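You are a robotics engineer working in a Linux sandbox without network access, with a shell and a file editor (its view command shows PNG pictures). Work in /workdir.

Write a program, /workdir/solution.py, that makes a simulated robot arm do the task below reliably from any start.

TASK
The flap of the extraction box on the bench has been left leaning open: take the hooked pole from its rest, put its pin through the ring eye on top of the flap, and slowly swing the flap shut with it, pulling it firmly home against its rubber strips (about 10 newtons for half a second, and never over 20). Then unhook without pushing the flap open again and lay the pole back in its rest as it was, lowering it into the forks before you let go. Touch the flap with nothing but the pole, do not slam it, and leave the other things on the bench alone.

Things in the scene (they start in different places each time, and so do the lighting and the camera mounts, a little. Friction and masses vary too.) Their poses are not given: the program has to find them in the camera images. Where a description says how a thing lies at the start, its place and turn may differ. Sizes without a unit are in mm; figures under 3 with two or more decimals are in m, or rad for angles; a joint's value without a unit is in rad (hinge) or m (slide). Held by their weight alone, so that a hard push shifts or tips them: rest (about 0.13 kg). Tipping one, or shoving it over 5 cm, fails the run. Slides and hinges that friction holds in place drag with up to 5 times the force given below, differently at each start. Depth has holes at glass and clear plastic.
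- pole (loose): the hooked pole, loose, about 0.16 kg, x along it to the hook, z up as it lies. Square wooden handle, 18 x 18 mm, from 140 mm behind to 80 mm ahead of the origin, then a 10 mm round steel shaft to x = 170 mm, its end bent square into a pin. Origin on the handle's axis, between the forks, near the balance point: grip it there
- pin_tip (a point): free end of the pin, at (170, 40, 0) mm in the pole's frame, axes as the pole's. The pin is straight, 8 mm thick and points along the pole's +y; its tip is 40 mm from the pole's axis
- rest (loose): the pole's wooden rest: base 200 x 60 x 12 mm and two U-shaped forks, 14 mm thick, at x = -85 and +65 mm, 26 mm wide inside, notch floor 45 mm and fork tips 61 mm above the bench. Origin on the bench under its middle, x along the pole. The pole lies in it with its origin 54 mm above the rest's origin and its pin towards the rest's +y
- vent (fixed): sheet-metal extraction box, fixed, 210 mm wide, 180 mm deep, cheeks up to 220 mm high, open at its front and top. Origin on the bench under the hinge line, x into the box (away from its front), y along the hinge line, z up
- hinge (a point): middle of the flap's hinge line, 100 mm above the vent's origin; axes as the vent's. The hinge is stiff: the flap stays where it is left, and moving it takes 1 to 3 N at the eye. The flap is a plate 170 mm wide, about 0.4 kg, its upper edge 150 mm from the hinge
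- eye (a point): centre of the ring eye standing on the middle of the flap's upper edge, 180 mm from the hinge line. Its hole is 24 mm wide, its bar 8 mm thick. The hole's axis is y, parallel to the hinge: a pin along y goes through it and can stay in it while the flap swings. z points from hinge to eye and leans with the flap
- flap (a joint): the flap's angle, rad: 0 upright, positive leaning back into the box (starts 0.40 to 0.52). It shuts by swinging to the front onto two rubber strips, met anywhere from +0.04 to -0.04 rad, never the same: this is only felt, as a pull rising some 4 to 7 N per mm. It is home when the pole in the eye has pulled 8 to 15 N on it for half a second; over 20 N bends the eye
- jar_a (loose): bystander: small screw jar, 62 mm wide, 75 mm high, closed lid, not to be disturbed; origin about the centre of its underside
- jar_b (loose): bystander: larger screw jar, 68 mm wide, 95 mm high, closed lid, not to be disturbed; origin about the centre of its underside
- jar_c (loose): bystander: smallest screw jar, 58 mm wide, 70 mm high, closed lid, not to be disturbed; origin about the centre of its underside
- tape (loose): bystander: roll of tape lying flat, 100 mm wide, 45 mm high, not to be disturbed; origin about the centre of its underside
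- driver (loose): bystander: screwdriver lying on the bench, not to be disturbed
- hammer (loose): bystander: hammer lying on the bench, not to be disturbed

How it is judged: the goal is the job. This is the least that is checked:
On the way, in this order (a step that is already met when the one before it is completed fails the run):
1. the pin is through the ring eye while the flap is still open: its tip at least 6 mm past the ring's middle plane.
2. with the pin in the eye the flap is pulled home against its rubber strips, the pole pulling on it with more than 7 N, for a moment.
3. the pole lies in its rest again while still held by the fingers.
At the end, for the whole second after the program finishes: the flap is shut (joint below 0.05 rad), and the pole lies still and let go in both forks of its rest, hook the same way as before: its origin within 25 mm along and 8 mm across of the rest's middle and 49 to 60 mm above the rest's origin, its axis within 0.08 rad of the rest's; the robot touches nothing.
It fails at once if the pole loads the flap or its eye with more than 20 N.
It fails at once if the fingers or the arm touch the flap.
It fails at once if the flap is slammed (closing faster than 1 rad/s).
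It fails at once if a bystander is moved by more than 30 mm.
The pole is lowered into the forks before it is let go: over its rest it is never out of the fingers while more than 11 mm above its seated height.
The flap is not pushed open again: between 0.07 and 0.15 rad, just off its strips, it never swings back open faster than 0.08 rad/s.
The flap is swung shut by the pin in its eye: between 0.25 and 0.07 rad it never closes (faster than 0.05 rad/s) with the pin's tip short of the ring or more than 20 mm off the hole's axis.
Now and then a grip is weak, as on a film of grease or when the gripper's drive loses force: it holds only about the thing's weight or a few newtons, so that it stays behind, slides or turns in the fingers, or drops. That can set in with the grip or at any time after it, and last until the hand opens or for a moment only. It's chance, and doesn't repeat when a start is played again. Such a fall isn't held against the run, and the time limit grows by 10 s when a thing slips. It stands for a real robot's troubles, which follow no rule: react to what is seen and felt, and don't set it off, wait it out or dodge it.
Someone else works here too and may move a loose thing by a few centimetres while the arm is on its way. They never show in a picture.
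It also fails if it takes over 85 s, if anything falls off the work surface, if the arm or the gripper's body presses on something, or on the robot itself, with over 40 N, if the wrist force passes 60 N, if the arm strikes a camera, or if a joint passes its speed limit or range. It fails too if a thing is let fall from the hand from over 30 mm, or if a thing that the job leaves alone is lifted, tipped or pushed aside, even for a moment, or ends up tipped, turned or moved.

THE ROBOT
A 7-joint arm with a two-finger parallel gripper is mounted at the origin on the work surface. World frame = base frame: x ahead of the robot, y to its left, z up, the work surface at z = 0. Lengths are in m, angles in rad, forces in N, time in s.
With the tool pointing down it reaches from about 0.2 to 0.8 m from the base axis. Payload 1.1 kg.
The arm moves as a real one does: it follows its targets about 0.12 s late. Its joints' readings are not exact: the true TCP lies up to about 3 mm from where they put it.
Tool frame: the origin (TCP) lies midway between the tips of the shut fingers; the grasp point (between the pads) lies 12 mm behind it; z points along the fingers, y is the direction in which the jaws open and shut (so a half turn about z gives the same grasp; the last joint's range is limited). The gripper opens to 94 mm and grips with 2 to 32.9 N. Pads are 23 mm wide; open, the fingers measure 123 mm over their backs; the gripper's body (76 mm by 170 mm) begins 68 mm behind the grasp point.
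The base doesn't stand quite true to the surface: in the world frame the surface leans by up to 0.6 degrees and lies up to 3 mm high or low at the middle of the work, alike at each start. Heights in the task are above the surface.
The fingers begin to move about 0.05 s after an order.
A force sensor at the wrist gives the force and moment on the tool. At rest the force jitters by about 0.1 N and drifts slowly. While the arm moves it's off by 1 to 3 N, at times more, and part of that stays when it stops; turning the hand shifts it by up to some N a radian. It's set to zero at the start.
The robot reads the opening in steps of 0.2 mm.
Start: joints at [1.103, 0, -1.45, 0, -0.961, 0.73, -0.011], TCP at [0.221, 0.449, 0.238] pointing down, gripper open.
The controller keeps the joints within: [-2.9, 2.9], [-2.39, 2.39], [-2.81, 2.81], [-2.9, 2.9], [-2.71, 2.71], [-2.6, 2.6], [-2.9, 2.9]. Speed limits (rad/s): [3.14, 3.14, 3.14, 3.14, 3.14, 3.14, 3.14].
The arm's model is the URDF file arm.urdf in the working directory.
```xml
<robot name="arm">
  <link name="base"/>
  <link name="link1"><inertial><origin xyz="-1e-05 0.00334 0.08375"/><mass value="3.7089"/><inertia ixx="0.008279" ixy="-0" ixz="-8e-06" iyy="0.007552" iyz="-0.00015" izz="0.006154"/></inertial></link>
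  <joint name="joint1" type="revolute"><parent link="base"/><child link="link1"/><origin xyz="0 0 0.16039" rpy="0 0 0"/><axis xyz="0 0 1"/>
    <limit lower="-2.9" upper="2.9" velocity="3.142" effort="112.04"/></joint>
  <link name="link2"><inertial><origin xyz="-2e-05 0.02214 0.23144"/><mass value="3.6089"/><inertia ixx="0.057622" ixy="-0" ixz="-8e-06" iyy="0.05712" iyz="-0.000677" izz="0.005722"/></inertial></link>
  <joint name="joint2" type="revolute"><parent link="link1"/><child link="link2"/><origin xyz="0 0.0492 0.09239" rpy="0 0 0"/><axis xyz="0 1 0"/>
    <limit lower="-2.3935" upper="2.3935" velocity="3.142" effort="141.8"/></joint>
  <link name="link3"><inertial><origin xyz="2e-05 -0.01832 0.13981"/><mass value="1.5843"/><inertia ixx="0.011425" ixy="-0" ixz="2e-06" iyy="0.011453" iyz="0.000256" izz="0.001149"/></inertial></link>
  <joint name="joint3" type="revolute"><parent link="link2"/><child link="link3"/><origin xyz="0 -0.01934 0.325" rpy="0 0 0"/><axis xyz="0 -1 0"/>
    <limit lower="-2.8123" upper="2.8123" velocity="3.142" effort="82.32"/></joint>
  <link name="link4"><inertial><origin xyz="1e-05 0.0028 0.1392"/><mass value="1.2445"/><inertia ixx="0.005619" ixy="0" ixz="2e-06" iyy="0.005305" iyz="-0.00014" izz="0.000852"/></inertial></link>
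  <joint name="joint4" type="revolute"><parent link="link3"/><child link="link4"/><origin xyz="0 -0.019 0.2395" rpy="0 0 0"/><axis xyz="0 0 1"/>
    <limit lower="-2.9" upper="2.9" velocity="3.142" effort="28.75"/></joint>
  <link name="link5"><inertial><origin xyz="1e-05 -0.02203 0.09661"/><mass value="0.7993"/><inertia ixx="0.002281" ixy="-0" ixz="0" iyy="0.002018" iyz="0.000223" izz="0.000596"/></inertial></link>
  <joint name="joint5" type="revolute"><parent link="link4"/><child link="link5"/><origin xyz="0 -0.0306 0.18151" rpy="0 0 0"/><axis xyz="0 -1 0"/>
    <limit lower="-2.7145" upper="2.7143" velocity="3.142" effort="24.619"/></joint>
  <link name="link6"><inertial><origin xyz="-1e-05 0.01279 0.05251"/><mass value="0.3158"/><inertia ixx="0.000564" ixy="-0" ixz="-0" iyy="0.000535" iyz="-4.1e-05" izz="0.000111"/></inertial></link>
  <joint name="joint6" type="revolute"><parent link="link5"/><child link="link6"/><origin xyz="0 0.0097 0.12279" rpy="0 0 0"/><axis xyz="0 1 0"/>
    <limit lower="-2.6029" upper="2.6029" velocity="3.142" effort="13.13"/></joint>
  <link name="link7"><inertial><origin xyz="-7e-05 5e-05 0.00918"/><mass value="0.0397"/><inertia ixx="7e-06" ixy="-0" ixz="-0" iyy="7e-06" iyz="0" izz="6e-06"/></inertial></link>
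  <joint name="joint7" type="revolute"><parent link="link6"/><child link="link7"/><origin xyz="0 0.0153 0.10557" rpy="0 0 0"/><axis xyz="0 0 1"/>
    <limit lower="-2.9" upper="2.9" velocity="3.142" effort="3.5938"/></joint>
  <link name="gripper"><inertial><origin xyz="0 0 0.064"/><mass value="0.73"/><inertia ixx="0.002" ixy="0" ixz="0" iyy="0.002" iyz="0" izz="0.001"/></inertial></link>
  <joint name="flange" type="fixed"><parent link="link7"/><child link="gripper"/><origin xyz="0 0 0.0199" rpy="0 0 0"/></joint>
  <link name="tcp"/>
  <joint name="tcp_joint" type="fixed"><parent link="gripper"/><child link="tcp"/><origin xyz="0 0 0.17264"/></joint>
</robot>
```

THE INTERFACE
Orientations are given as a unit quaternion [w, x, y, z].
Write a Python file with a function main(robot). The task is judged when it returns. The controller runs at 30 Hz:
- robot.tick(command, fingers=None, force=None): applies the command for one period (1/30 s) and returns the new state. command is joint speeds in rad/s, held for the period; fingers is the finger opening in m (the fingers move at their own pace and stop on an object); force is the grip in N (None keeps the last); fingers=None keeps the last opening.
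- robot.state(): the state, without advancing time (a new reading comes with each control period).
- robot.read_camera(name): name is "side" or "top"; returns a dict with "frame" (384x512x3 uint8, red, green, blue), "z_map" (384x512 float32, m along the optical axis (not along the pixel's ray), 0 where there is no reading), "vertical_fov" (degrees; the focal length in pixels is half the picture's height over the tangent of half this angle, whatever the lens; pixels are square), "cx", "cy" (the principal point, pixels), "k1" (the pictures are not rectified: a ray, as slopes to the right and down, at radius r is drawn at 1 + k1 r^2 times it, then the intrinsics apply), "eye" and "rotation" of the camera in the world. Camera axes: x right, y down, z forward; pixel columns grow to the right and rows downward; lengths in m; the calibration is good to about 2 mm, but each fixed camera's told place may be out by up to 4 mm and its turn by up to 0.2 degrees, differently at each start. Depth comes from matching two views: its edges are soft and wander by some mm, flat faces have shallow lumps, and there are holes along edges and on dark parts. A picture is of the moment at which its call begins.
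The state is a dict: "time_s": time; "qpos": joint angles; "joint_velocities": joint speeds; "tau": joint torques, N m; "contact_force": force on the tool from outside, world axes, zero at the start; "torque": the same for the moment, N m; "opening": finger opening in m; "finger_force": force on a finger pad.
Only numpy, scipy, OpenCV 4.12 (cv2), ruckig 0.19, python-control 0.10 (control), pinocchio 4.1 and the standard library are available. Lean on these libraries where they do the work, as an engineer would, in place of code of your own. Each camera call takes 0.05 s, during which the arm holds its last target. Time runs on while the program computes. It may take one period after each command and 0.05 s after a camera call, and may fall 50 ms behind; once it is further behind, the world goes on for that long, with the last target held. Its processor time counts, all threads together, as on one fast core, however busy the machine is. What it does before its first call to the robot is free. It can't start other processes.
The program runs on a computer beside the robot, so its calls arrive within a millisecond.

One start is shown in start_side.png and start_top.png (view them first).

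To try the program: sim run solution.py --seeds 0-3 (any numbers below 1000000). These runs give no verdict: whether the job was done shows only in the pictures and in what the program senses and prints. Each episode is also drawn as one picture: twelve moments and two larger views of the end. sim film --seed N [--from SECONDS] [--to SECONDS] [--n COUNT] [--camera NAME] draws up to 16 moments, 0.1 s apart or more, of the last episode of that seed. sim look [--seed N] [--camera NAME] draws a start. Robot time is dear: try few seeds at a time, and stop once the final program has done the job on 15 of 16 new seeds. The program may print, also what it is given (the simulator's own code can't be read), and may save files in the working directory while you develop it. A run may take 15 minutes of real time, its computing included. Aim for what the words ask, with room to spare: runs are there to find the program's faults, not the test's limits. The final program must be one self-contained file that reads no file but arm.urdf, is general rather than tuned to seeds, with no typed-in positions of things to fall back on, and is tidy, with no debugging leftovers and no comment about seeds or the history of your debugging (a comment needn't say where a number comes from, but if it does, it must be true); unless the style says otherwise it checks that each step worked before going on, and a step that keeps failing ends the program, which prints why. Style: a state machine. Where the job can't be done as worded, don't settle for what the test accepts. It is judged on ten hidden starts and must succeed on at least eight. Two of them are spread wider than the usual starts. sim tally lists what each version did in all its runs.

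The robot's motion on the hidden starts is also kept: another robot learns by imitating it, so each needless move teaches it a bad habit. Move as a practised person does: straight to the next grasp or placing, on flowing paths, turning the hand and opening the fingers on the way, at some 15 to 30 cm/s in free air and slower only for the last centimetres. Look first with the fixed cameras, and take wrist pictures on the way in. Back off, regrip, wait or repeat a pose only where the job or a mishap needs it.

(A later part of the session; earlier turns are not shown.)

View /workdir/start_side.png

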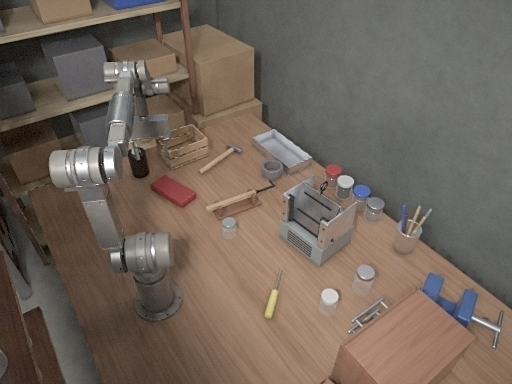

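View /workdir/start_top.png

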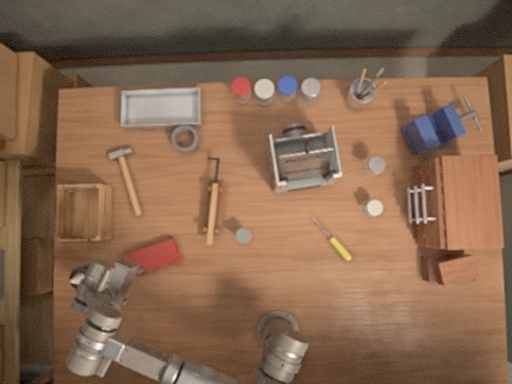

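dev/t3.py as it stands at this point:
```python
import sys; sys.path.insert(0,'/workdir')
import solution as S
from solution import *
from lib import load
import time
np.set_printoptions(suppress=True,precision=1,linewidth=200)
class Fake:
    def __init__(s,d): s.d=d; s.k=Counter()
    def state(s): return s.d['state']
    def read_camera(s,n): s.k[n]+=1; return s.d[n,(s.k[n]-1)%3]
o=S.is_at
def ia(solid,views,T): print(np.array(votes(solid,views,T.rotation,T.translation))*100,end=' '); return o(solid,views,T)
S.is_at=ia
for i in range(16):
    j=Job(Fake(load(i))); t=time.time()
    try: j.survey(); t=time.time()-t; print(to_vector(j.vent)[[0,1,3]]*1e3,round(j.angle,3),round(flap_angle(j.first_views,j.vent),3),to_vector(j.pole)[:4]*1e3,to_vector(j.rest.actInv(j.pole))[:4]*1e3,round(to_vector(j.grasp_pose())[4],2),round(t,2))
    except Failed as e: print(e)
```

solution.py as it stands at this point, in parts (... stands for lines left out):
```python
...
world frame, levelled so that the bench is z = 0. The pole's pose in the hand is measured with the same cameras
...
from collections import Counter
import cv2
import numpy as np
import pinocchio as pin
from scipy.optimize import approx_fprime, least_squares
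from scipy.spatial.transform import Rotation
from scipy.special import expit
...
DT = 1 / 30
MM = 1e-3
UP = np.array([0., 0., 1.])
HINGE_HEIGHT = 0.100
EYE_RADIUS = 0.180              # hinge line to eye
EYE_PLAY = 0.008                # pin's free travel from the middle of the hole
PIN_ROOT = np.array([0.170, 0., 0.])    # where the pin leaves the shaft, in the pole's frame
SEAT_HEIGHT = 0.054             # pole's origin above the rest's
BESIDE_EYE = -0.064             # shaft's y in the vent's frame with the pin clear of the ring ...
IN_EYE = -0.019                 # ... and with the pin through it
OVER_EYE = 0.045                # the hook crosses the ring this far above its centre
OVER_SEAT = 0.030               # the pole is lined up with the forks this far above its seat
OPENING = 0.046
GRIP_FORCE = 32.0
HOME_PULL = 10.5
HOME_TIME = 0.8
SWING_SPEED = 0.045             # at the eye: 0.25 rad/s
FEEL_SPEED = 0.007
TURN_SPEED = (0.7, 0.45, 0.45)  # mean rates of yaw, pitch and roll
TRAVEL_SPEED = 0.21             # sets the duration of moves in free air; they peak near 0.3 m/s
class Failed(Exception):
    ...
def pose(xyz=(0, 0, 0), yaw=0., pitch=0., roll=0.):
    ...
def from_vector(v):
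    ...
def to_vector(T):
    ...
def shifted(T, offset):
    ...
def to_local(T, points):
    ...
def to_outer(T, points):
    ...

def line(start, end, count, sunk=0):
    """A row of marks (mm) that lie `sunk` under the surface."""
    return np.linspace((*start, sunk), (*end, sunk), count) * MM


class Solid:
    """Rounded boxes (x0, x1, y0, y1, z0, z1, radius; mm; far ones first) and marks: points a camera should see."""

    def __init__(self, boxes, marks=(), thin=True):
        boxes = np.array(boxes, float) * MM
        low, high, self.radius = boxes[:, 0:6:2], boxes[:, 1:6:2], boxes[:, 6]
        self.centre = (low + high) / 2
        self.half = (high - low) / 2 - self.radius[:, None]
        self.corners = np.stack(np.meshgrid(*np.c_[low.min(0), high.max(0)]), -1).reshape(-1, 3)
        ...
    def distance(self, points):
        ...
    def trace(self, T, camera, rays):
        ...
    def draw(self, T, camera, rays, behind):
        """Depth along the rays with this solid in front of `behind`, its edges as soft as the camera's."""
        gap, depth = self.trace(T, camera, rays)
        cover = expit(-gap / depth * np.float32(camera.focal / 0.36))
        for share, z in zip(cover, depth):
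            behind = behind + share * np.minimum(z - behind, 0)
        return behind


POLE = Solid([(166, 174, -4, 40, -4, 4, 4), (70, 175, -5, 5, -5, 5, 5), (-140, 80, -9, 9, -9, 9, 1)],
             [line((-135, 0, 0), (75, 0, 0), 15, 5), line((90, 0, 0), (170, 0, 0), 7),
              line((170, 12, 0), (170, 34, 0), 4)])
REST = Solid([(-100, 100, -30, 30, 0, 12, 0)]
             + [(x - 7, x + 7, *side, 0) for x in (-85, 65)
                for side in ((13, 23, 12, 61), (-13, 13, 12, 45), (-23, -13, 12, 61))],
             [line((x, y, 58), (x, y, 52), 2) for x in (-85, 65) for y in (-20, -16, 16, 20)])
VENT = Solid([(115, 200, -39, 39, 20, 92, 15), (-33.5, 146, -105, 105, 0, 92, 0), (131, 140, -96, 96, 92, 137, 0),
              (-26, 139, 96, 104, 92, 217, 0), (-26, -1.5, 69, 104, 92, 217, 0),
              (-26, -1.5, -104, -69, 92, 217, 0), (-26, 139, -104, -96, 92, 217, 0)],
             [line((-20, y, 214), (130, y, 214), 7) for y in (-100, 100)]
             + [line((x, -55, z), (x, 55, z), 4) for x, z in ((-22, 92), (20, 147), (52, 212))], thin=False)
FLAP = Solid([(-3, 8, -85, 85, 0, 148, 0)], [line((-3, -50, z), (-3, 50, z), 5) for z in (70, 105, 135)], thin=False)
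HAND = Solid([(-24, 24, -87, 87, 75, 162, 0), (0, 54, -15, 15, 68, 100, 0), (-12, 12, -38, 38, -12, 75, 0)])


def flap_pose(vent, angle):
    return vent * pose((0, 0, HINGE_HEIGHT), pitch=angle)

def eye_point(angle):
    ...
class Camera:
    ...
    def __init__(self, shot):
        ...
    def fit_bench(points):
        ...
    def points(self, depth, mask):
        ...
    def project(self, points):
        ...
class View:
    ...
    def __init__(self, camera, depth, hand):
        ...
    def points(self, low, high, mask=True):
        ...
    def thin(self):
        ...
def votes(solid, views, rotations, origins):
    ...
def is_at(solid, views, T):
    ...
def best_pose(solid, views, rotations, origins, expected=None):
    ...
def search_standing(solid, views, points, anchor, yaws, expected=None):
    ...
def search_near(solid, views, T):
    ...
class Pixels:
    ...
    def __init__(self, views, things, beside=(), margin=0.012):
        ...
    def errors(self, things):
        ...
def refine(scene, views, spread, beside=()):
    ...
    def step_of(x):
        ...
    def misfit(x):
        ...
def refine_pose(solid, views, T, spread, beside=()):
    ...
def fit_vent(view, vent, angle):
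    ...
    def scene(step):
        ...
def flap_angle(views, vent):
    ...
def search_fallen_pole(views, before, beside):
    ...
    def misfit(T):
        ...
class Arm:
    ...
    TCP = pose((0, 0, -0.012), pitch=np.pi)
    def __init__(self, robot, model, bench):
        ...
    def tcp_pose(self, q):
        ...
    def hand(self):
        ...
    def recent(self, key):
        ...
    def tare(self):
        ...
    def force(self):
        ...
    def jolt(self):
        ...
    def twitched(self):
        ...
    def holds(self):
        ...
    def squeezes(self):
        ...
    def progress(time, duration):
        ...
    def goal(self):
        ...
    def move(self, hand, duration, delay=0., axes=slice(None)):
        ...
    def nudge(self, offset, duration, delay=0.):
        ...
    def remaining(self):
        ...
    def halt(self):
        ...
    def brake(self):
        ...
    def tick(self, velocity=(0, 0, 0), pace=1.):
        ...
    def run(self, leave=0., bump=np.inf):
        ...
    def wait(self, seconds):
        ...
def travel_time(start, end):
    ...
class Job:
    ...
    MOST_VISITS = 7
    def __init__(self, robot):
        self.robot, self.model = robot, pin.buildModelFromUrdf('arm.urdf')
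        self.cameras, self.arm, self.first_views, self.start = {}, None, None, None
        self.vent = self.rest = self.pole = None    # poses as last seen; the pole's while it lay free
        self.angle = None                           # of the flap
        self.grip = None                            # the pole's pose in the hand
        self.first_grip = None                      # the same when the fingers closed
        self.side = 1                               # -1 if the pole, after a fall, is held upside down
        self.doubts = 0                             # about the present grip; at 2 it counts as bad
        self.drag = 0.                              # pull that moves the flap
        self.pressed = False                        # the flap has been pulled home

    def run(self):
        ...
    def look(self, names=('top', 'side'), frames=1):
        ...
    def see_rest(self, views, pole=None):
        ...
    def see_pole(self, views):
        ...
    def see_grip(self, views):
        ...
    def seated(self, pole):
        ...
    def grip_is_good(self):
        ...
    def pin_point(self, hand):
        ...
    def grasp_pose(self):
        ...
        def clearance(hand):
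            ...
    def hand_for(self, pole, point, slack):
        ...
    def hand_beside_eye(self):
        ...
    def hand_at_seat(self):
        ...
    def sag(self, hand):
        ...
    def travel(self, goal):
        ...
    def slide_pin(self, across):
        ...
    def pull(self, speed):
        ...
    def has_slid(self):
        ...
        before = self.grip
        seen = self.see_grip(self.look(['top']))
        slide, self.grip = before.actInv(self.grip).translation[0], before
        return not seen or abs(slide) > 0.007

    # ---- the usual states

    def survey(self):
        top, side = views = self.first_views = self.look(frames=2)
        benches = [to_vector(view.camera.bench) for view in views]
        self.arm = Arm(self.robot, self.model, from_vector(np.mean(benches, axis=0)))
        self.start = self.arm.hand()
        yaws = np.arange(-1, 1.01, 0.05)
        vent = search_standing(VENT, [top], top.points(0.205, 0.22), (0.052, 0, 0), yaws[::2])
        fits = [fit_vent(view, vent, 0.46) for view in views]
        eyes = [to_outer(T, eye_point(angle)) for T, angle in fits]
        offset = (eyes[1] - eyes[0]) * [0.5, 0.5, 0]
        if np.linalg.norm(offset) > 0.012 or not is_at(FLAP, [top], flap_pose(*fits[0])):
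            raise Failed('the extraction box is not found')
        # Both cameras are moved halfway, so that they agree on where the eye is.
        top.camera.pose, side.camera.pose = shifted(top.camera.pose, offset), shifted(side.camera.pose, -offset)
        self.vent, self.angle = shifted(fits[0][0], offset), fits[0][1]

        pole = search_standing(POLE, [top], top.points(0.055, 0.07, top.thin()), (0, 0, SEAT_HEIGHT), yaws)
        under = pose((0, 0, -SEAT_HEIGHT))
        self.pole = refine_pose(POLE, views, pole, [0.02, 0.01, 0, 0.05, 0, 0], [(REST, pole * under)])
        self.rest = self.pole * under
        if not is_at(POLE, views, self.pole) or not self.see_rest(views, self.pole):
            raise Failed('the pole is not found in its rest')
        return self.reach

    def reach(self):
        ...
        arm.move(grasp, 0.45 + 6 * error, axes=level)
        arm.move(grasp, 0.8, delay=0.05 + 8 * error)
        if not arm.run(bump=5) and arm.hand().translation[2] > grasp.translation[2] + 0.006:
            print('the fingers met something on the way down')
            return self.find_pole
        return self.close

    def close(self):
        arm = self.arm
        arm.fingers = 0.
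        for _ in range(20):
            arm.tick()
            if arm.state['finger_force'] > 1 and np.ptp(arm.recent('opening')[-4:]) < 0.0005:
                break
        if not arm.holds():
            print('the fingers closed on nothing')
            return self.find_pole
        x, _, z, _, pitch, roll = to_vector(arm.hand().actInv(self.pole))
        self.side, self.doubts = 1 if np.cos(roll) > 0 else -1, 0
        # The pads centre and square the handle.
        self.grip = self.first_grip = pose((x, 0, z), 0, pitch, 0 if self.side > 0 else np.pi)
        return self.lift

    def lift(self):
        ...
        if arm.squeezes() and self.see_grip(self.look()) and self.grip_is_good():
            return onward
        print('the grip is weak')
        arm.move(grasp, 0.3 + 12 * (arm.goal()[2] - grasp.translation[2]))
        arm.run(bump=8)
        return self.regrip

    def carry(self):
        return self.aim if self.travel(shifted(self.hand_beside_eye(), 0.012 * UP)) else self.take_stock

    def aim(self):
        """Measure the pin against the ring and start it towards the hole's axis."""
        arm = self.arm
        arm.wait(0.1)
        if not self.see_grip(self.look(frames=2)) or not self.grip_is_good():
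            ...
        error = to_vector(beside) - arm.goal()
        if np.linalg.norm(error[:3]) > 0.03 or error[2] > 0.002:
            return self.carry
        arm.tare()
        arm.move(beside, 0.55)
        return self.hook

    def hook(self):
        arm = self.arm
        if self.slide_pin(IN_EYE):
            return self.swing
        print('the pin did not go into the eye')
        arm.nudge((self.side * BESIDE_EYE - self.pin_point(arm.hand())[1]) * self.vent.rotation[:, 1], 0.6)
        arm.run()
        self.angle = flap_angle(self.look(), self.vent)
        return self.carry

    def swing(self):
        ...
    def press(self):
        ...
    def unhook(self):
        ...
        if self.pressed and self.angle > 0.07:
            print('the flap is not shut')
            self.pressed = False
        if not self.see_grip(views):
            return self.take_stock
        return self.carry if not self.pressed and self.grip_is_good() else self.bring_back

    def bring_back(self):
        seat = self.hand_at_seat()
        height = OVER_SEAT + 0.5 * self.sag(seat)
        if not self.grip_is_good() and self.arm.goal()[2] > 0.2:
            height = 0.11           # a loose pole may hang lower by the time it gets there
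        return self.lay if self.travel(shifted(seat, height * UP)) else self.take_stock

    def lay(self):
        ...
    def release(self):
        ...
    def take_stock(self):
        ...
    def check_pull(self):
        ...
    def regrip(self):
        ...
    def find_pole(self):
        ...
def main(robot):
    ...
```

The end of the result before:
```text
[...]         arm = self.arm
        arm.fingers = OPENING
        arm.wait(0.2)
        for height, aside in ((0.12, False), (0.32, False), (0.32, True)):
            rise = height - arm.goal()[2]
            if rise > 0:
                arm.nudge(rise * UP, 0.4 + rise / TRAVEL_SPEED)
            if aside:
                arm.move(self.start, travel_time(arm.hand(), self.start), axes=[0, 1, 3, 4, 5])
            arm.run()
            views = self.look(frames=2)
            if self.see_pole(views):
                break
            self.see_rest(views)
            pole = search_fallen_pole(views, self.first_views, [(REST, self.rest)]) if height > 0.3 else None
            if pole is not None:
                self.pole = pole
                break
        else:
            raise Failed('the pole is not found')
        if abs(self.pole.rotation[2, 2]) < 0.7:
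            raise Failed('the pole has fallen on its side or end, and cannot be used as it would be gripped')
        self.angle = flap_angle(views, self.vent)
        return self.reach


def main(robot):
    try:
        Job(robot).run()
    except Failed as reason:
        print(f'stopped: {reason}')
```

```bash
cd /workdir; python3 - <<'E'
s=open('solution.py').read()
def R(a,b):
    global s
    assert s.count(a)==1,a
    s=s.replace(a,b)
R("FLAP = Solid([(-3, 8, -85, 85, 0, 148, 0)], [line((-3, -50, z), (-3, 50, z), 5)","FLAP = Solid([(-2, 9, -85, 85, 0, 148, 0)], [line((-2, -50, z), (-2, 50, z), 5)")
R("POLE = Solid([","# Each shape in its own frame. Sizes that the task does not give were measured in depth pictures.\nPOLE = Solid([")
R('''and marks: points a camera should see."""''','''and marks: points a camera should see.

    A `thin` solid is only some pixels wide and is told from its backdrop by that."""''')
R("    def survey(self):\n",'    def survey(self):\n        """Find the box, the flap\'s angle, the pole and its rest before moving."""\n')
R("    def close(self):\n",'    def close(self):\n        """Shut the fingers on the handle."""\n')
R("    def carry(self):\n",'    def carry(self):\n        """Take the hook over the ring to just beside it, a little high until it has been measured."""\n')
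R("    def hook(self):\n",'    def hook(self):\n        """Slide the pin through the eye; if it is blocked, back out and aim again."""\n')
R("    def bring_back(self):\n",'    def bring_back(self):\n        """Take the pole to just above its forks."""\n')
R("self.doubts = 0                             #","self.doubts = 0                             #")
R("        self.side, self.doubts = 1 if np.cos(roll) > 0 else -1, 0\n","        self.side = 1 if np.cos(roll) > 0 else -1\n        self.doubts = 0\n")
open('solution.py','w').write(s)
E
rm data/r*; OMP_NUM_THREADS=1 python3 dev/t3.py | cut -c50-
r(){ python3 dev/mk.py "$1"; echo "== $1"; sim run dev/run.py --seeds $2 | grep -v -e drawn -e printed -e survey; }
r "('swing',0.2,2,99)" 20; r "('lift',0.2,2,99)" 33;  r "('carry',0.5,0,0.5)" 34; r "('lay',0.4,2,99)" 35
```

```text
 515.6  -37.2 -235.5] 0.47 0.468 [430.2 319.5  54.  266. ] [-8.6  0.2 54.   0. ] -0.3 0.17
606.  -59.5 228.9] 0.468 0.469 [416.5 195.4  54.  -13.7] [ 7.5 -0.  54.   0. ] -0.3 0.16
 590.7 -156.6 -210. ] 0.505 0.503 [451.3 243.5  54.   34.5] [ 7.3 -0.2 54.   0. ] -0.3 0.14
588.4 -60.1  54.9] 0.492 0.492 [483.2 202.7  54.   41.1] [ 2.3 -0.1 54.   0. ] -0.3 0.16
 499.1  -64.4 -203.5] 0.444 0.44 [469.6 215.8  54.   38. ] [ 3.   0.3 54.   0. ] -0.3 0.15
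 608.    41.9 -110.4] 0.413 0.412 [446.5 208.1  54.   48. ] [13.1  0.7 54.   4.9] -0.3 0.17
549.5 -38.9 -65. ] 0.493 0.494 [ 526.8  136.4   54.  -191.6] [11.1 -0.2 54.  -3.6] -0.3 0.18
554.1 -16.9 141.1] 0.417 0.417 [499.6 210.5  54.  -99.9] [-5.1  0.9 54.   0. ] -0.3 0.17
 572.2 -100.3 -131.9] 0.501 0.498 [500.8 165.   54.  -60.4] [-1.6  0.4 54.   0. ] -0.3 0.17
540.5 -45.9 144.7] 0.414 0.415 [ 384.7  251.5   54.  -197.3] [ 5.7  0.1 54.   0. ] -0.3 0.18
 496.3 -190.2 -234.2] 0.517 0.516 [410.4 154.2  54.  167.6] [-5.   0.7 54.   0. ] -0.3 0.17
 565.2  -83.1 -162.2] 0.515 0.515 [ 377.1  268.4   54.  -139.8] [-4.8  0.2 54.   0. ] -0.3 0.17
 586.2 -207.9 -172.8] 0.451 0.447 [394.4 248.8  54.  121.2] [ 6.8  0.4 54.   0. ] -0.3 0.17
 512.8 -166.   185.3] 0.461 0.462 [384.4 225.5  54.  158.7] [ 7.2 -0.2 54.   0. ] -0.3 0.17
 540.3   -7.6 -115. ] 0.518 0.515 [ 420.   269.8   54.  -147.2] [-2.1 -0.4 54.   0. ] -0.3 0.17
 612.2  -50.1 -220.5] 0.46 0.454 [417.2 192.2  54.  110.5] [11.1 -0.9 54.   0. ] -0.3 0.17
== ('swing',0.2,2,99)
seed 20: ran (41.56 s, 0.19 s of it while the program computed)
  peaks (forces smoothed over 0.04 s; joint_speed as a share of its limit): {'wrist_N': 11.13, 'joint_speed': 0.5}
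      3.6 reach pole [502.4 213.7  54.  -32.6   0.    0. ]
      7.2 aim dgrip [ 4.7  2.7 -0.6  0.  -5.3] flap 0.489 F [-0.   0.2  0.3]
      8.7 hook maxF 1.4 drag 0.0 pin [ 85.  -19.  260.3] F [0.2 0.1 0.3]
       INJECT 8.88
      9.6 swing maxF 4.4 drag 3.8 pin [ 64.  -19.  263.6] F [3.8 0.9 0.6]
    the pull faltered with the flap at 0.49 rad
     10.0 check_pull dgrip [19.7  1.3 -3.5  0.   8.8] flap 0.494 F [3.3 0.6 0.8]
     12.0 unhook dgrip [ 19.2  -1.4  -9.1   0.  176.3] flap 0.490 F [-0.5  1.4  0.7]
     12.9 bring_back 
    the grip has gone bad
     13.4 take_stock dgrip [   6.1    0.8  -22.6    0.  1067.5] flap 0.490 F [0.  0.2 0.3]
     16.5 bring_back 
     20.2 lay dgrip [ 11.1  -0.6 -16.6   0.  452.9] flap 0.490 F [-0.2 -0.   4.7] in rest [ 4.   0.3 55.6  1.2]
     25.2 aim dgrip [ 4.5  2.3 -0.5  0.  -3.2] flap 0.490 F [-0.  -0.2  0.4]
     26.6 hook maxF 1.1 drag 3.8 pin [ 85.3 -19.  260.1] F [0.  0.2 0.3]
     29.1 swing maxF 7.2 drag 5.7 pin [  3.9 -20.  279.1] F [ 5.9  0.7 -0.4]
    flap pulled home with 9.6 N
     32.1 press maxF 10.8 drag 5.7 pin [ -9.4 -19.9 278.4] F [9.6 0.3 0.4]
     34.1 unhook dgrip [ 2.7  1.5  0.3 -0.  -1.7] flap -0.010 F [ 0.1 -0.4  0.2]
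     37.3 bring_back 
     39.0 lay dgrip [0.4 0.4 0.8 0.  2.2] flap -0.010 F [-1.6 -0.2  6.7] in rest [ 1.4  0.6 54.7  0.4]
    done: the flap is shut and the pole is back in its rest
     40.2 release rest [512.6 213.2 -31. ] in rest [ 1.9  0.5 54.   0.4]
    log 3742_629 min finger force 1.8
1 run
== ('lift',0.2,2,99)
seed 33: ran (25.02 s, 0.12 s of it while the program computed)
  peaks (forces smoothed over 0.04 s; joint_speed as a share of its limit): {'wrist_N': 10.74, 'joint_speed': 0.27}
      3.4 reach pole [ 422.   185.9   54.  -129.5    0.     0. ]
       INJECT 3.96
    the grip is weak
      8.9 aim dgrip [ 0.9 -2.   1.   0.   2.5] flap 0.431 F [ 0.2 -0.2  0.2]
     10.3 hook maxF 1.0 drag 0.0 pin [ 75.4 -18.9 264.3] F [-0.1  0.1  0.1]
     12.6 swing maxF 7.4 drag 6.0 pin [  3.9 -18.8 280.1] F [ 6.  -0.1 -0.4]
    flap pulled home with 10.2 N
     16.1 press maxF 10.3 drag 6.0 pin [-10.1 -18.7 280.4] F [10.2 -0.1 -0.5]
     18.1 unhook dgrip [-0.2 -2.3  2.1  0.  -1.1] flap 0.008 F [-0.1 -0.2  0.4]
     20.7 bring_back 
     22.5 lay dgrip [ 0.7 -0.4  1.2  0.   5.7] flap 0.008 F [-2.1 -0.8 10.5] in rest [ 1.3  1.2 54.4 10.6]
    done: the flap is shut and the pole is back in its rest
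     23.7 release rest [ 424.9  184.9 -138.3] in rest [ 0.8  1.1 54.  10.6]
    log 3939_494 min finger force 2.0
1 run
== ('carry',0.5,0,0.5)
seed 34: ran (28.34 s, 0.16 s of it while the program computed)
  peaks (forces smoothed over 0.04 s; joint_speed as a share of its limit): {'wrist_N': 11.83, 'joint_speed': 0.3}
      3.1 reach pole [429.6 322.7  54.  214.1  -0.    0. ]
       INJECT 4.44
    the pole has left the fingers
      5.1 take_stock dgrip [ 0.  0.  0.  0. -0.] flap 0.472 F [ 1.   1.2 -0.1]
      5.5 find_pole pole [421.  322.6  51.9 281.6  -0.    0. ]
      7.7 reach pole [421.  322.6  51.9 281.6  -0.    0. ]
     11.3 aim dgrip [ 1.2 -1.8  3.1  0.   9.2] flap 0.474 F [-0.1  0.1  0.1]
     12.7 hook maxF 1.1 drag 0.0 pin [ 82.9 -18.9 261.5] F [-0.3  0.2  0.3]
     15.2 swing maxF 7.3 drag 5.7 pin [  3.9 -17.5 279.1] F [ 5.7  1.1 -0.7]
    flap pulled home with 10.8 N
     18.0 press maxF 11.5 drag 5.7 pin [ -7.9 -18.  278.8] F [10.8  0.8 -0.4]
     20.0 unhook dgrip [-0.2 -1.5  3.2  0.   3. ] flap 0.001 F [-0.  -0.1  0.2]
     23.1 bring_back 
     25.8 lay dgrip [ 0.2 -0.5  0.3  0.   5. ] flap 0.001 F [-1.7 -1.   7.4] in rest [ 1.4  0.3 52.2 -0.1]
    done: the flap is shut and the pole is back in its rest
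     27.0 release rest [435.8 323.8 265. ] in rest [ 1.2 -0.5 54.  -0.1]
    log 3732_334 min finger force 0.0
1 run
== ('lay',0.4,2,99)
seed 35: ran (28.54 s, 0.17 s of it while the program computed)
  peaks (forces smoothed over 0.04 s; joint_speed as a share of its limit): {'wrist_N': 11.01, 'joint_speed': 0.3}
      3.5 reach pole [461.4 210.9  54.  338.6  -0.    0. ]
      6.9 aim dgrip [ 2.5  0.9 -0.8  0.  -5.4] flap 0.501 F [ 0.  -0.1  0. ]
      8.4 hook maxF 1.2 drag 0.0 pin [ 87.  -19.1 259.2] F [-0.4  0.2  0.3]
     10.9 swing maxF 7.2 drag 5.4 pin [  3.9 -20.5 279.5] F [5.6 0.8 0.1]
    flap pulled home with 10.6 N
     14.6 press maxF 10.7 drag 5.4 pin [-13.7 -20.3 279.5] F [10.6  0.1 -0.2]
     16.6 unhook dgrip [ 1.5  1.6 -0.7  0.  -5.1] flap -0.031 F [-0.2 -0.   0.4]
     19.5 bring_back 
       INJECT 19.94
    the pole did not go into the forks
     20.4 lay dgrip [  0.2   2.1   0.5   0.  268.4] flap -0.031 F [0.2 0.3 1.4] in rest [ 1.9  0.5 74.6  0.1]
    the grip has gone bad
     20.8 take_stock dgrip [  1.3   1.7   2.4  -0.  284.6] flap -0.031 F [0.5 0.6 0.8]
     21.5 bring_back 
     21.7 lay dgrip [ -0.    1.2  -1.1  -0.  639.4] flap -0.031 F [-1.2  0.   0.3] in rest [ 0.5 -0.5 82.2 -0.4]
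     22.2 bring_back 
     22.4 lay dgrip [ -1.2   0.5  -2.5  -0.  953.2] flap -0.031 F [-1.1 -0.5 -0.9] in rest [ -1.5  -0.7 100.    0.1]
     22.9 bring_back 
     26.0 lay dgrip [ -2.    1.   -1.1   0.  454. ] flap -0.031 F [-1.5 -1.3  5.2] in rest [ 1.3  0.3 55.9  0.7]
    done: the flap is shut and the pole is back in its rest
     27.2 release rest [463.9 212.9 348.4] in rest [ 1.2  0.5 54.   0.7]
    log 3900_472 min finger force 2.0
1 run
```

```bash
cd /workdir; sim run solution.py --seeds 1000-1007 | grep -v printed; sim run solution.py --seeds 1008-1015 | grep -v printed
```

```text
seed 1000: ran (22.68 s, 0.18 s of it while the program computed)
  peaks (forces smoothed over 0.04 s; joint_speed as a share of its limit): {'wrist_N': 11.56, 'joint_speed': 0.31}
    flap pulled home with 10.8 N
    done: the flap is shut and the pole is back in its rest
seed 1001: ran (24.9 s, 0.17 s of it while the program computed)
  peaks (forces smoothed over 0.04 s; joint_speed as a share of its limit): {'wrist_N': 10.74, 'joint_speed': 0.32}
    flap pulled home with 10.6 N
    done: the flap is shut and the pole is back in its rest
seed 1002: ran (24.83 s, 0.2 s of it while the program computed)
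  peaks (forces smoothed over 0.04 s; joint_speed as a share of its limit): {'wrist_N': 10.07, 'joint_speed': 0.41}
    flap pulled home with 10.0 N
    done: the flap is shut and the pole is back in its rest
seed 1003: ran (23.79 s, 0.16 s of it while the program computed)
  peaks (forces smoothed over 0.04 s; joint_speed as a share of its limit): {'wrist_N': 10.74, 'joint_speed': 0.39}
    flap pulled home with 10.5 N
    done: the flap is shut and the pole is back in its rest
seed 1004: ran (24.63 s, 0.17 s of it while the program computed)
  peaks (forces smoothed over 0.04 s; joint_speed as a share of its limit): {'wrist_N': 10.26, 'joint_speed': 0.33}
    the grip still serves
    flap pulled home with 10.2 N
    done: the flap is shut and the pole is back in its rest
seed 1005: ran (26.42 s, 0.16 s of it while the program computed)
  peaks (forces smoothed over 0.04 s; joint_speed as a share of its limit): {'wrist_N': 11.25, 'joint_speed': 0.42}
    the grip is weak
    the grip still serves
    flap pulled home with 11.0 N
    done: the flap is shut and the pole is back in its rest
seed 1006: ran (22.17 s, 0.17 s of it while the program computed)
  peaks (forces smoothed over 0.04 s; joint_speed as a share of its limit): {'wrist_N': 11.57, 'joint_speed': 0.36}
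    flap pulled home with 9.3 N
    done: the flap is shut and the pole is back in its rest
seed 1007: ran (23.21 s, 0.17 s of it while the program computed)
  peaks (forces smoothed over 0.04 s; joint_speed as a share of its limit): {'wrist_N': 10.93, 'joint_speed': 0.24}
    flap pulled home with 10.9 N
    done: the flap is shut and the pole is back in its rest
seed 1000 drawn, picture: /workdir/pics/film_71_1000.png
seed 1001 drawn, picture: /workdir/pics/film_71_1001.png
seed 1002 drawn, picture: /workdir/pics/film_71_1002.png
seed 1003 drawn, picture: /workdir/pics/film_71_1003.png
seed 1004 drawn, picture: /workdir/pics/film_71_1004.png
seed 1005 drawn, picture: /workdir/pics/film_71_1005.png
seed 1006 drawn, picture: /workdir/pics/film_71_1006.png
seed 1007 drawn, picture: /workdir/pics/film_71_1007.png
8 run
seed 1008: ran (22.67 s, 0.17 s of it while the program computed)
  peaks (forces smoothed over 0.04 s; joint_speed as a share of its limit): {'wrist_N': 10.71, 'joint_speed': 0.36}
    flap pulled home with 9.9 N
    done: the flap is shut and the pole is back in its rest
seed 1009: ran (23.26 s, 0.16 s of it while the program computed)
  peaks (forces smoothed over 0.04 s; joint_speed as a share of its limit): {'wrist_N': 10.71, 'joint_speed': 0.31}
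    flap pulled home with 10.1 N
    done: the flap is shut and the pole is back in its rest
seed 1010: ran (22.25 s, 0.2 s of it while the program computed)
  peaks (forces smoothed over 0.04 s; joint_speed as a share of its limit): {'wrist_N': 11.14, 'joint_speed': 0.49}
    flap pulled home with 10.4 N
    done: the flap is shut and the pole is back in its rest
seed 1011: ran (24.43 s, 0.17 s of it while the program computed)
  peaks (forces smoothed over 0.04 s; joint_speed as a share of its limit): {'wrist_N': 10.7, 'joint_speed': 0.25}
    flap pulled home with 10.0 N
    done: the flap is shut and the pole is back in its rest
seed 1012: ran (22.47 s, 0.17 s of it while the program computed)
  peaks (forces smoothed over 0.04 s; joint_speed as a share of its limit): {'wrist_N': 10.94, 'joint_speed': 0.39}
    flap pulled home with 9.9 N
    done: the flap is shut and the pole is back in its rest
seed 1013: ran (23.64 s, 0.14 s of it while the program computed)
  peaks (forces smoothed over 0.04 s; joint_speed as a share of its limit): {'wrist_N': 10.38, 'joint_speed': 0.28}
    flap pulled home with 10.1 N
    done: the flap is shut and the pole is back in its rest
seed 1014: ran (23.44 s, 0.14 s of it while the program computed)
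  peaks (forces smoothed over 0.04 s; joint_speed as a share of its limit): {'wrist_N': 10.78, 'joint_speed': 0.41}
    flap pulled home with 10.5 N
    done: the flap is shut and the pole is back in its rest
seed 1015: ran (23.78 s, 0.15 s of it while the program computed)
  peaks (forces smoothed over 0.04 s; joint_speed as a share of its limit): {'wrist_N': 11.22, 'joint_speed': 0.2}
    flap pulled home with 10.0 N
    done: the flap is shut and the pole is back in its rest
seed 1008 drawn, picture: /workdir/pics/film_79_1008.png
seed 1009 drawn, picture: /workdir/pics/film_79_1009.png
seed 1010 drawn, picture: /workdir/pics/film_79_1010.png
seed 1011 drawn, picture: /workdir/pics/film_79_1011.png
seed 1012 drawn, picture: /workdir/pics/film_79_1012.png
seed 1013 drawn, picture: /workdir/pics/film_79_1013.png
seed 1014 drawn, picture: /workdir/pics/film_79_1014.png
seed 1015 drawn, picture: /workdir/pics/film_79_1015.png
8 run
```

```bash
cd /workdir; python3 - <<'E'
import cv2,glob,numpy as np
fs=sorted(glob.glob('pics/film_7[19]_10*.png'),key=lambda f:f[-8:]); E=[];D=[]
for f in fs:
    im=cv2.imread(f); e=cv2.resize(im[790:1030,770:1090],None,fx=1.5,fy=1.5,interpolation=cv2.INTER_CUBIC); cv2.putText(e,f[-8:-4],(5,20),0,.7,(0,255,255),2); E.append(e)
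    D.append(cv2.resize(np.clip(cv2.absdiff(im[:225,:300],im[450:675,900:]).astype(int)*4,0,255).astype('u1'),(480,360)))
for n,A in(('z',E),('z2',D)): cv2.imwrite(f'pics/{n}.png',np.vstack([np.hstack(A[r*4:r*4+4]) for r in range(4)]))
E
sim tally | tail -30
```

View /workdir/pics/z.png

View /workdir/pics/z2.png

```text
versions 1-8: 45 runs
version 9, dev/run.py: 1 runs, on seeds 20; peak wrist force 4 N, highest fall 113 mm, largest shift of a thing to be left alone 0 mm
version 10, dev/run.py: 1 runs, on seeds 21; peak wrist force 11 N, highest fall 0 mm, largest shift of a thing to be left alone 0 mm
version 11, dev/run.py: 1 runs, on seeds 22; peak wrist force 11 N, highest fall 0 mm, largest shift of a thing to be left alone 0 mm
version 12, dev/run.py: 1 runs, on seeds 23; peak wrist force 11 N, highest fall 0 mm, largest shift of a thing to be left alone 0 mm
version 13, dev/run.py: 1 runs, on seeds 24; peak wrist force 10 N, highest fall 0 mm, largest shift of a thing to be left alone 0 mm
version 14, dev/run.py: 1 runs, on seeds 20; peak wrist force 11 N, highest fall 112 mm, largest shift of a thing to be left alone 0 mm
version 15, dev/run.py: 8 runs, on seeds 25-32; peak wrist force 12 N, highest fall 0 mm, largest shift of a thing to be left alone 0 mm
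version 16, dev/run.py: 1 runs, on seeds 20; peak wrist force 11 N, highest fall 0 mm, largest shift of a thing to be left alone 0 mm
version 17, dev/run.py: 1 runs, on seeds 33; peak wrist force 11 N, highest fall 0 mm, largest shift of a thing to be left alone 0 mm
version 18, dev/run.py: 1 runs, on seeds 34; peak wrist force 12 N, highest fall 106 mm, largest shift of a thing to be left alone 0 mm
version 19, dev/run.py: 1 runs, on seeds 35; peak wrist force 11 N, highest fall 0 mm, largest shift of a thing to be left alone 0 mm
version 20, solution.py as it stands: 16 runs, on seeds 1000-1015; peak wrist force 12 N, highest fall 0 mm, largest shift of a thing to be left alone 0 mm
```

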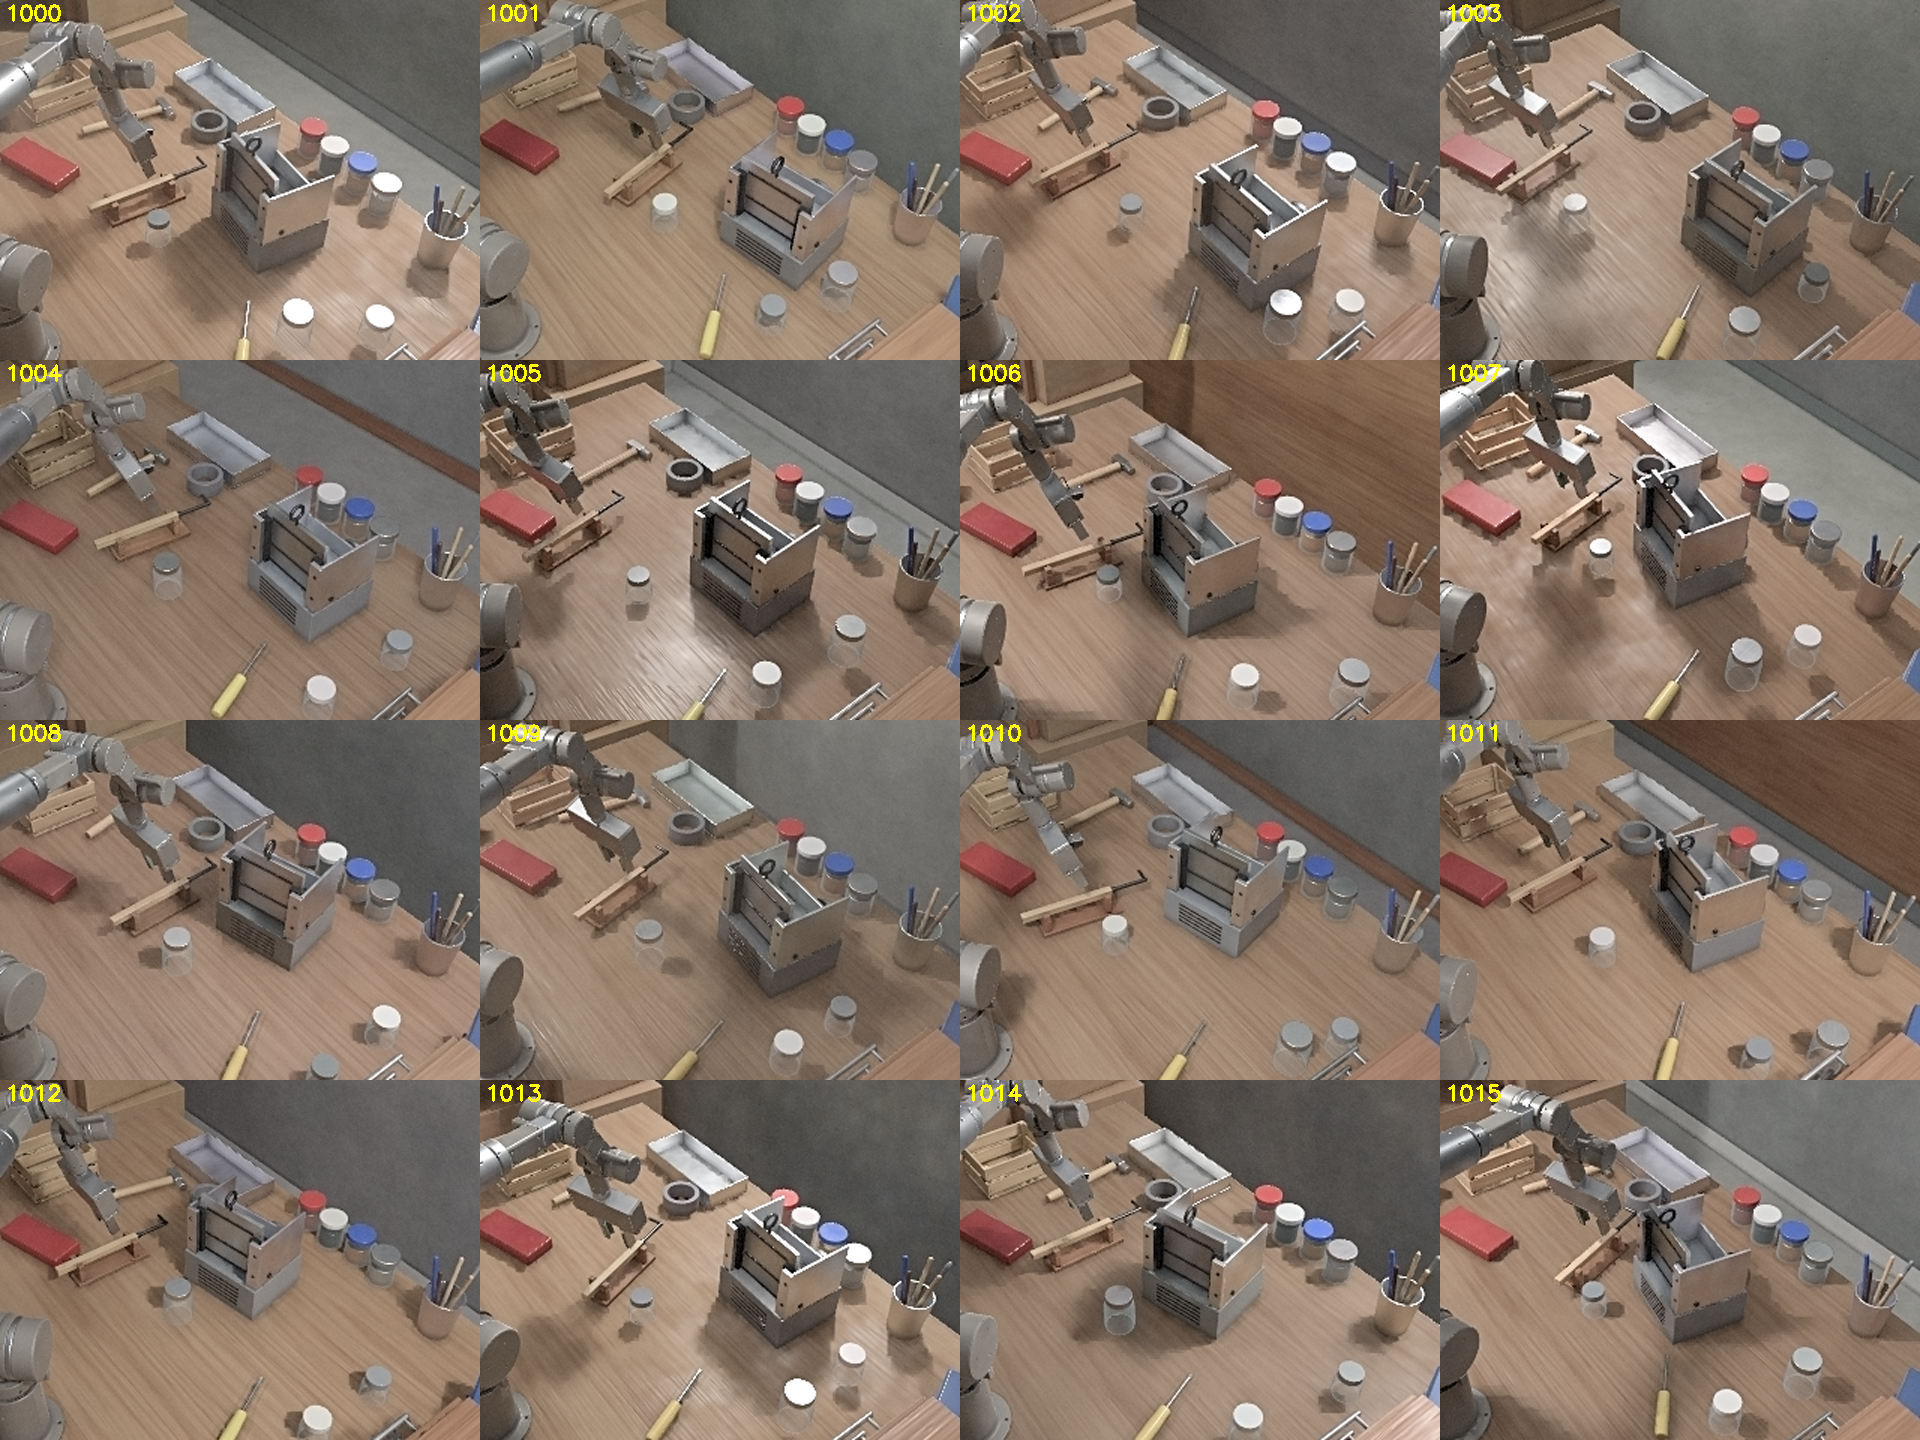

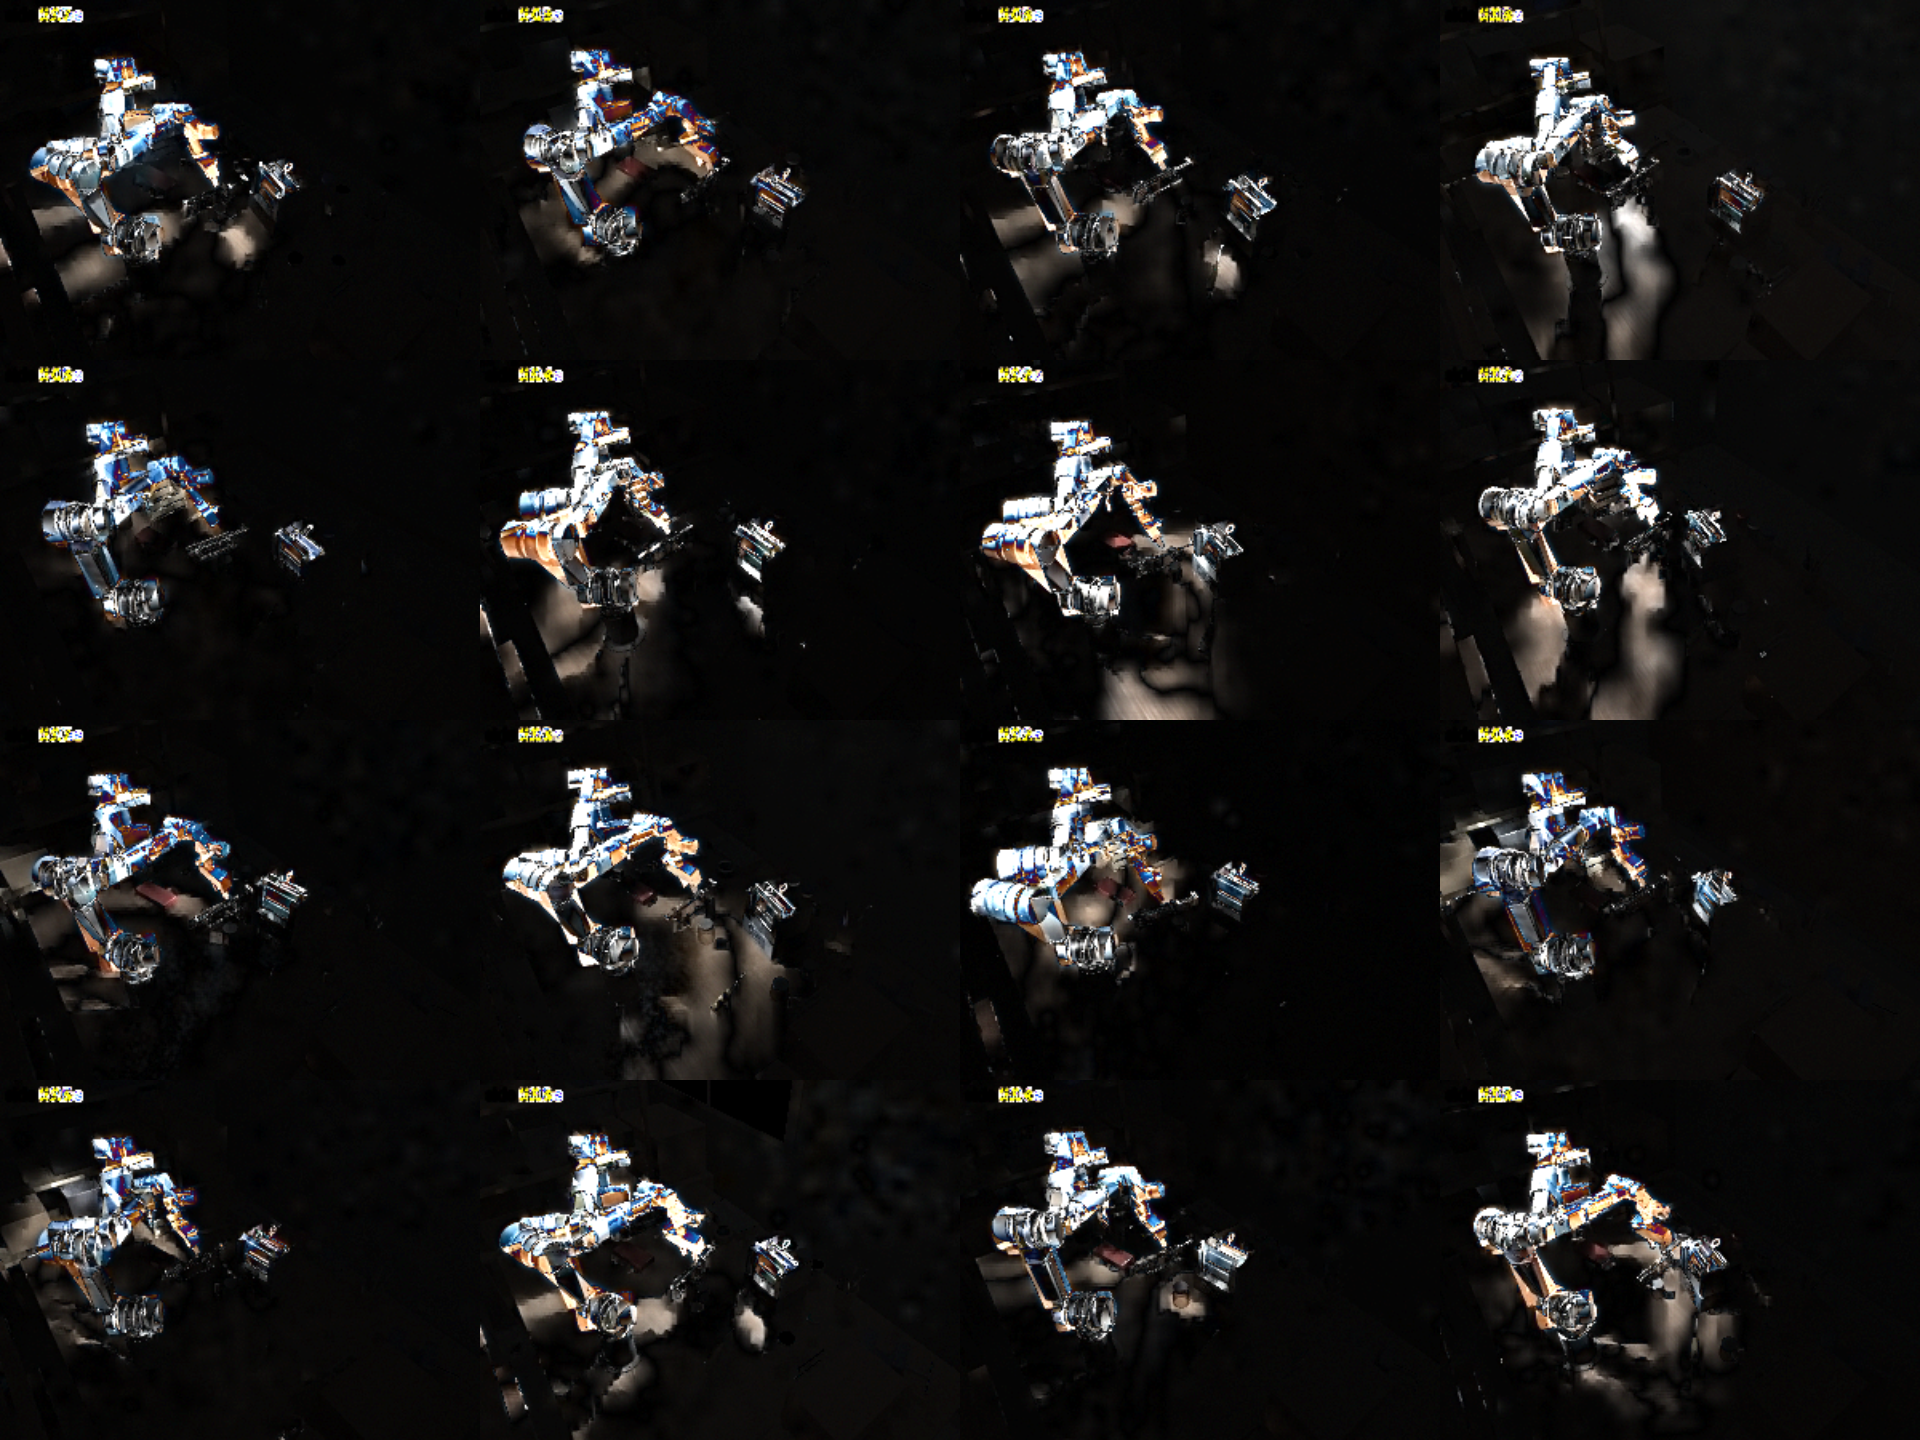

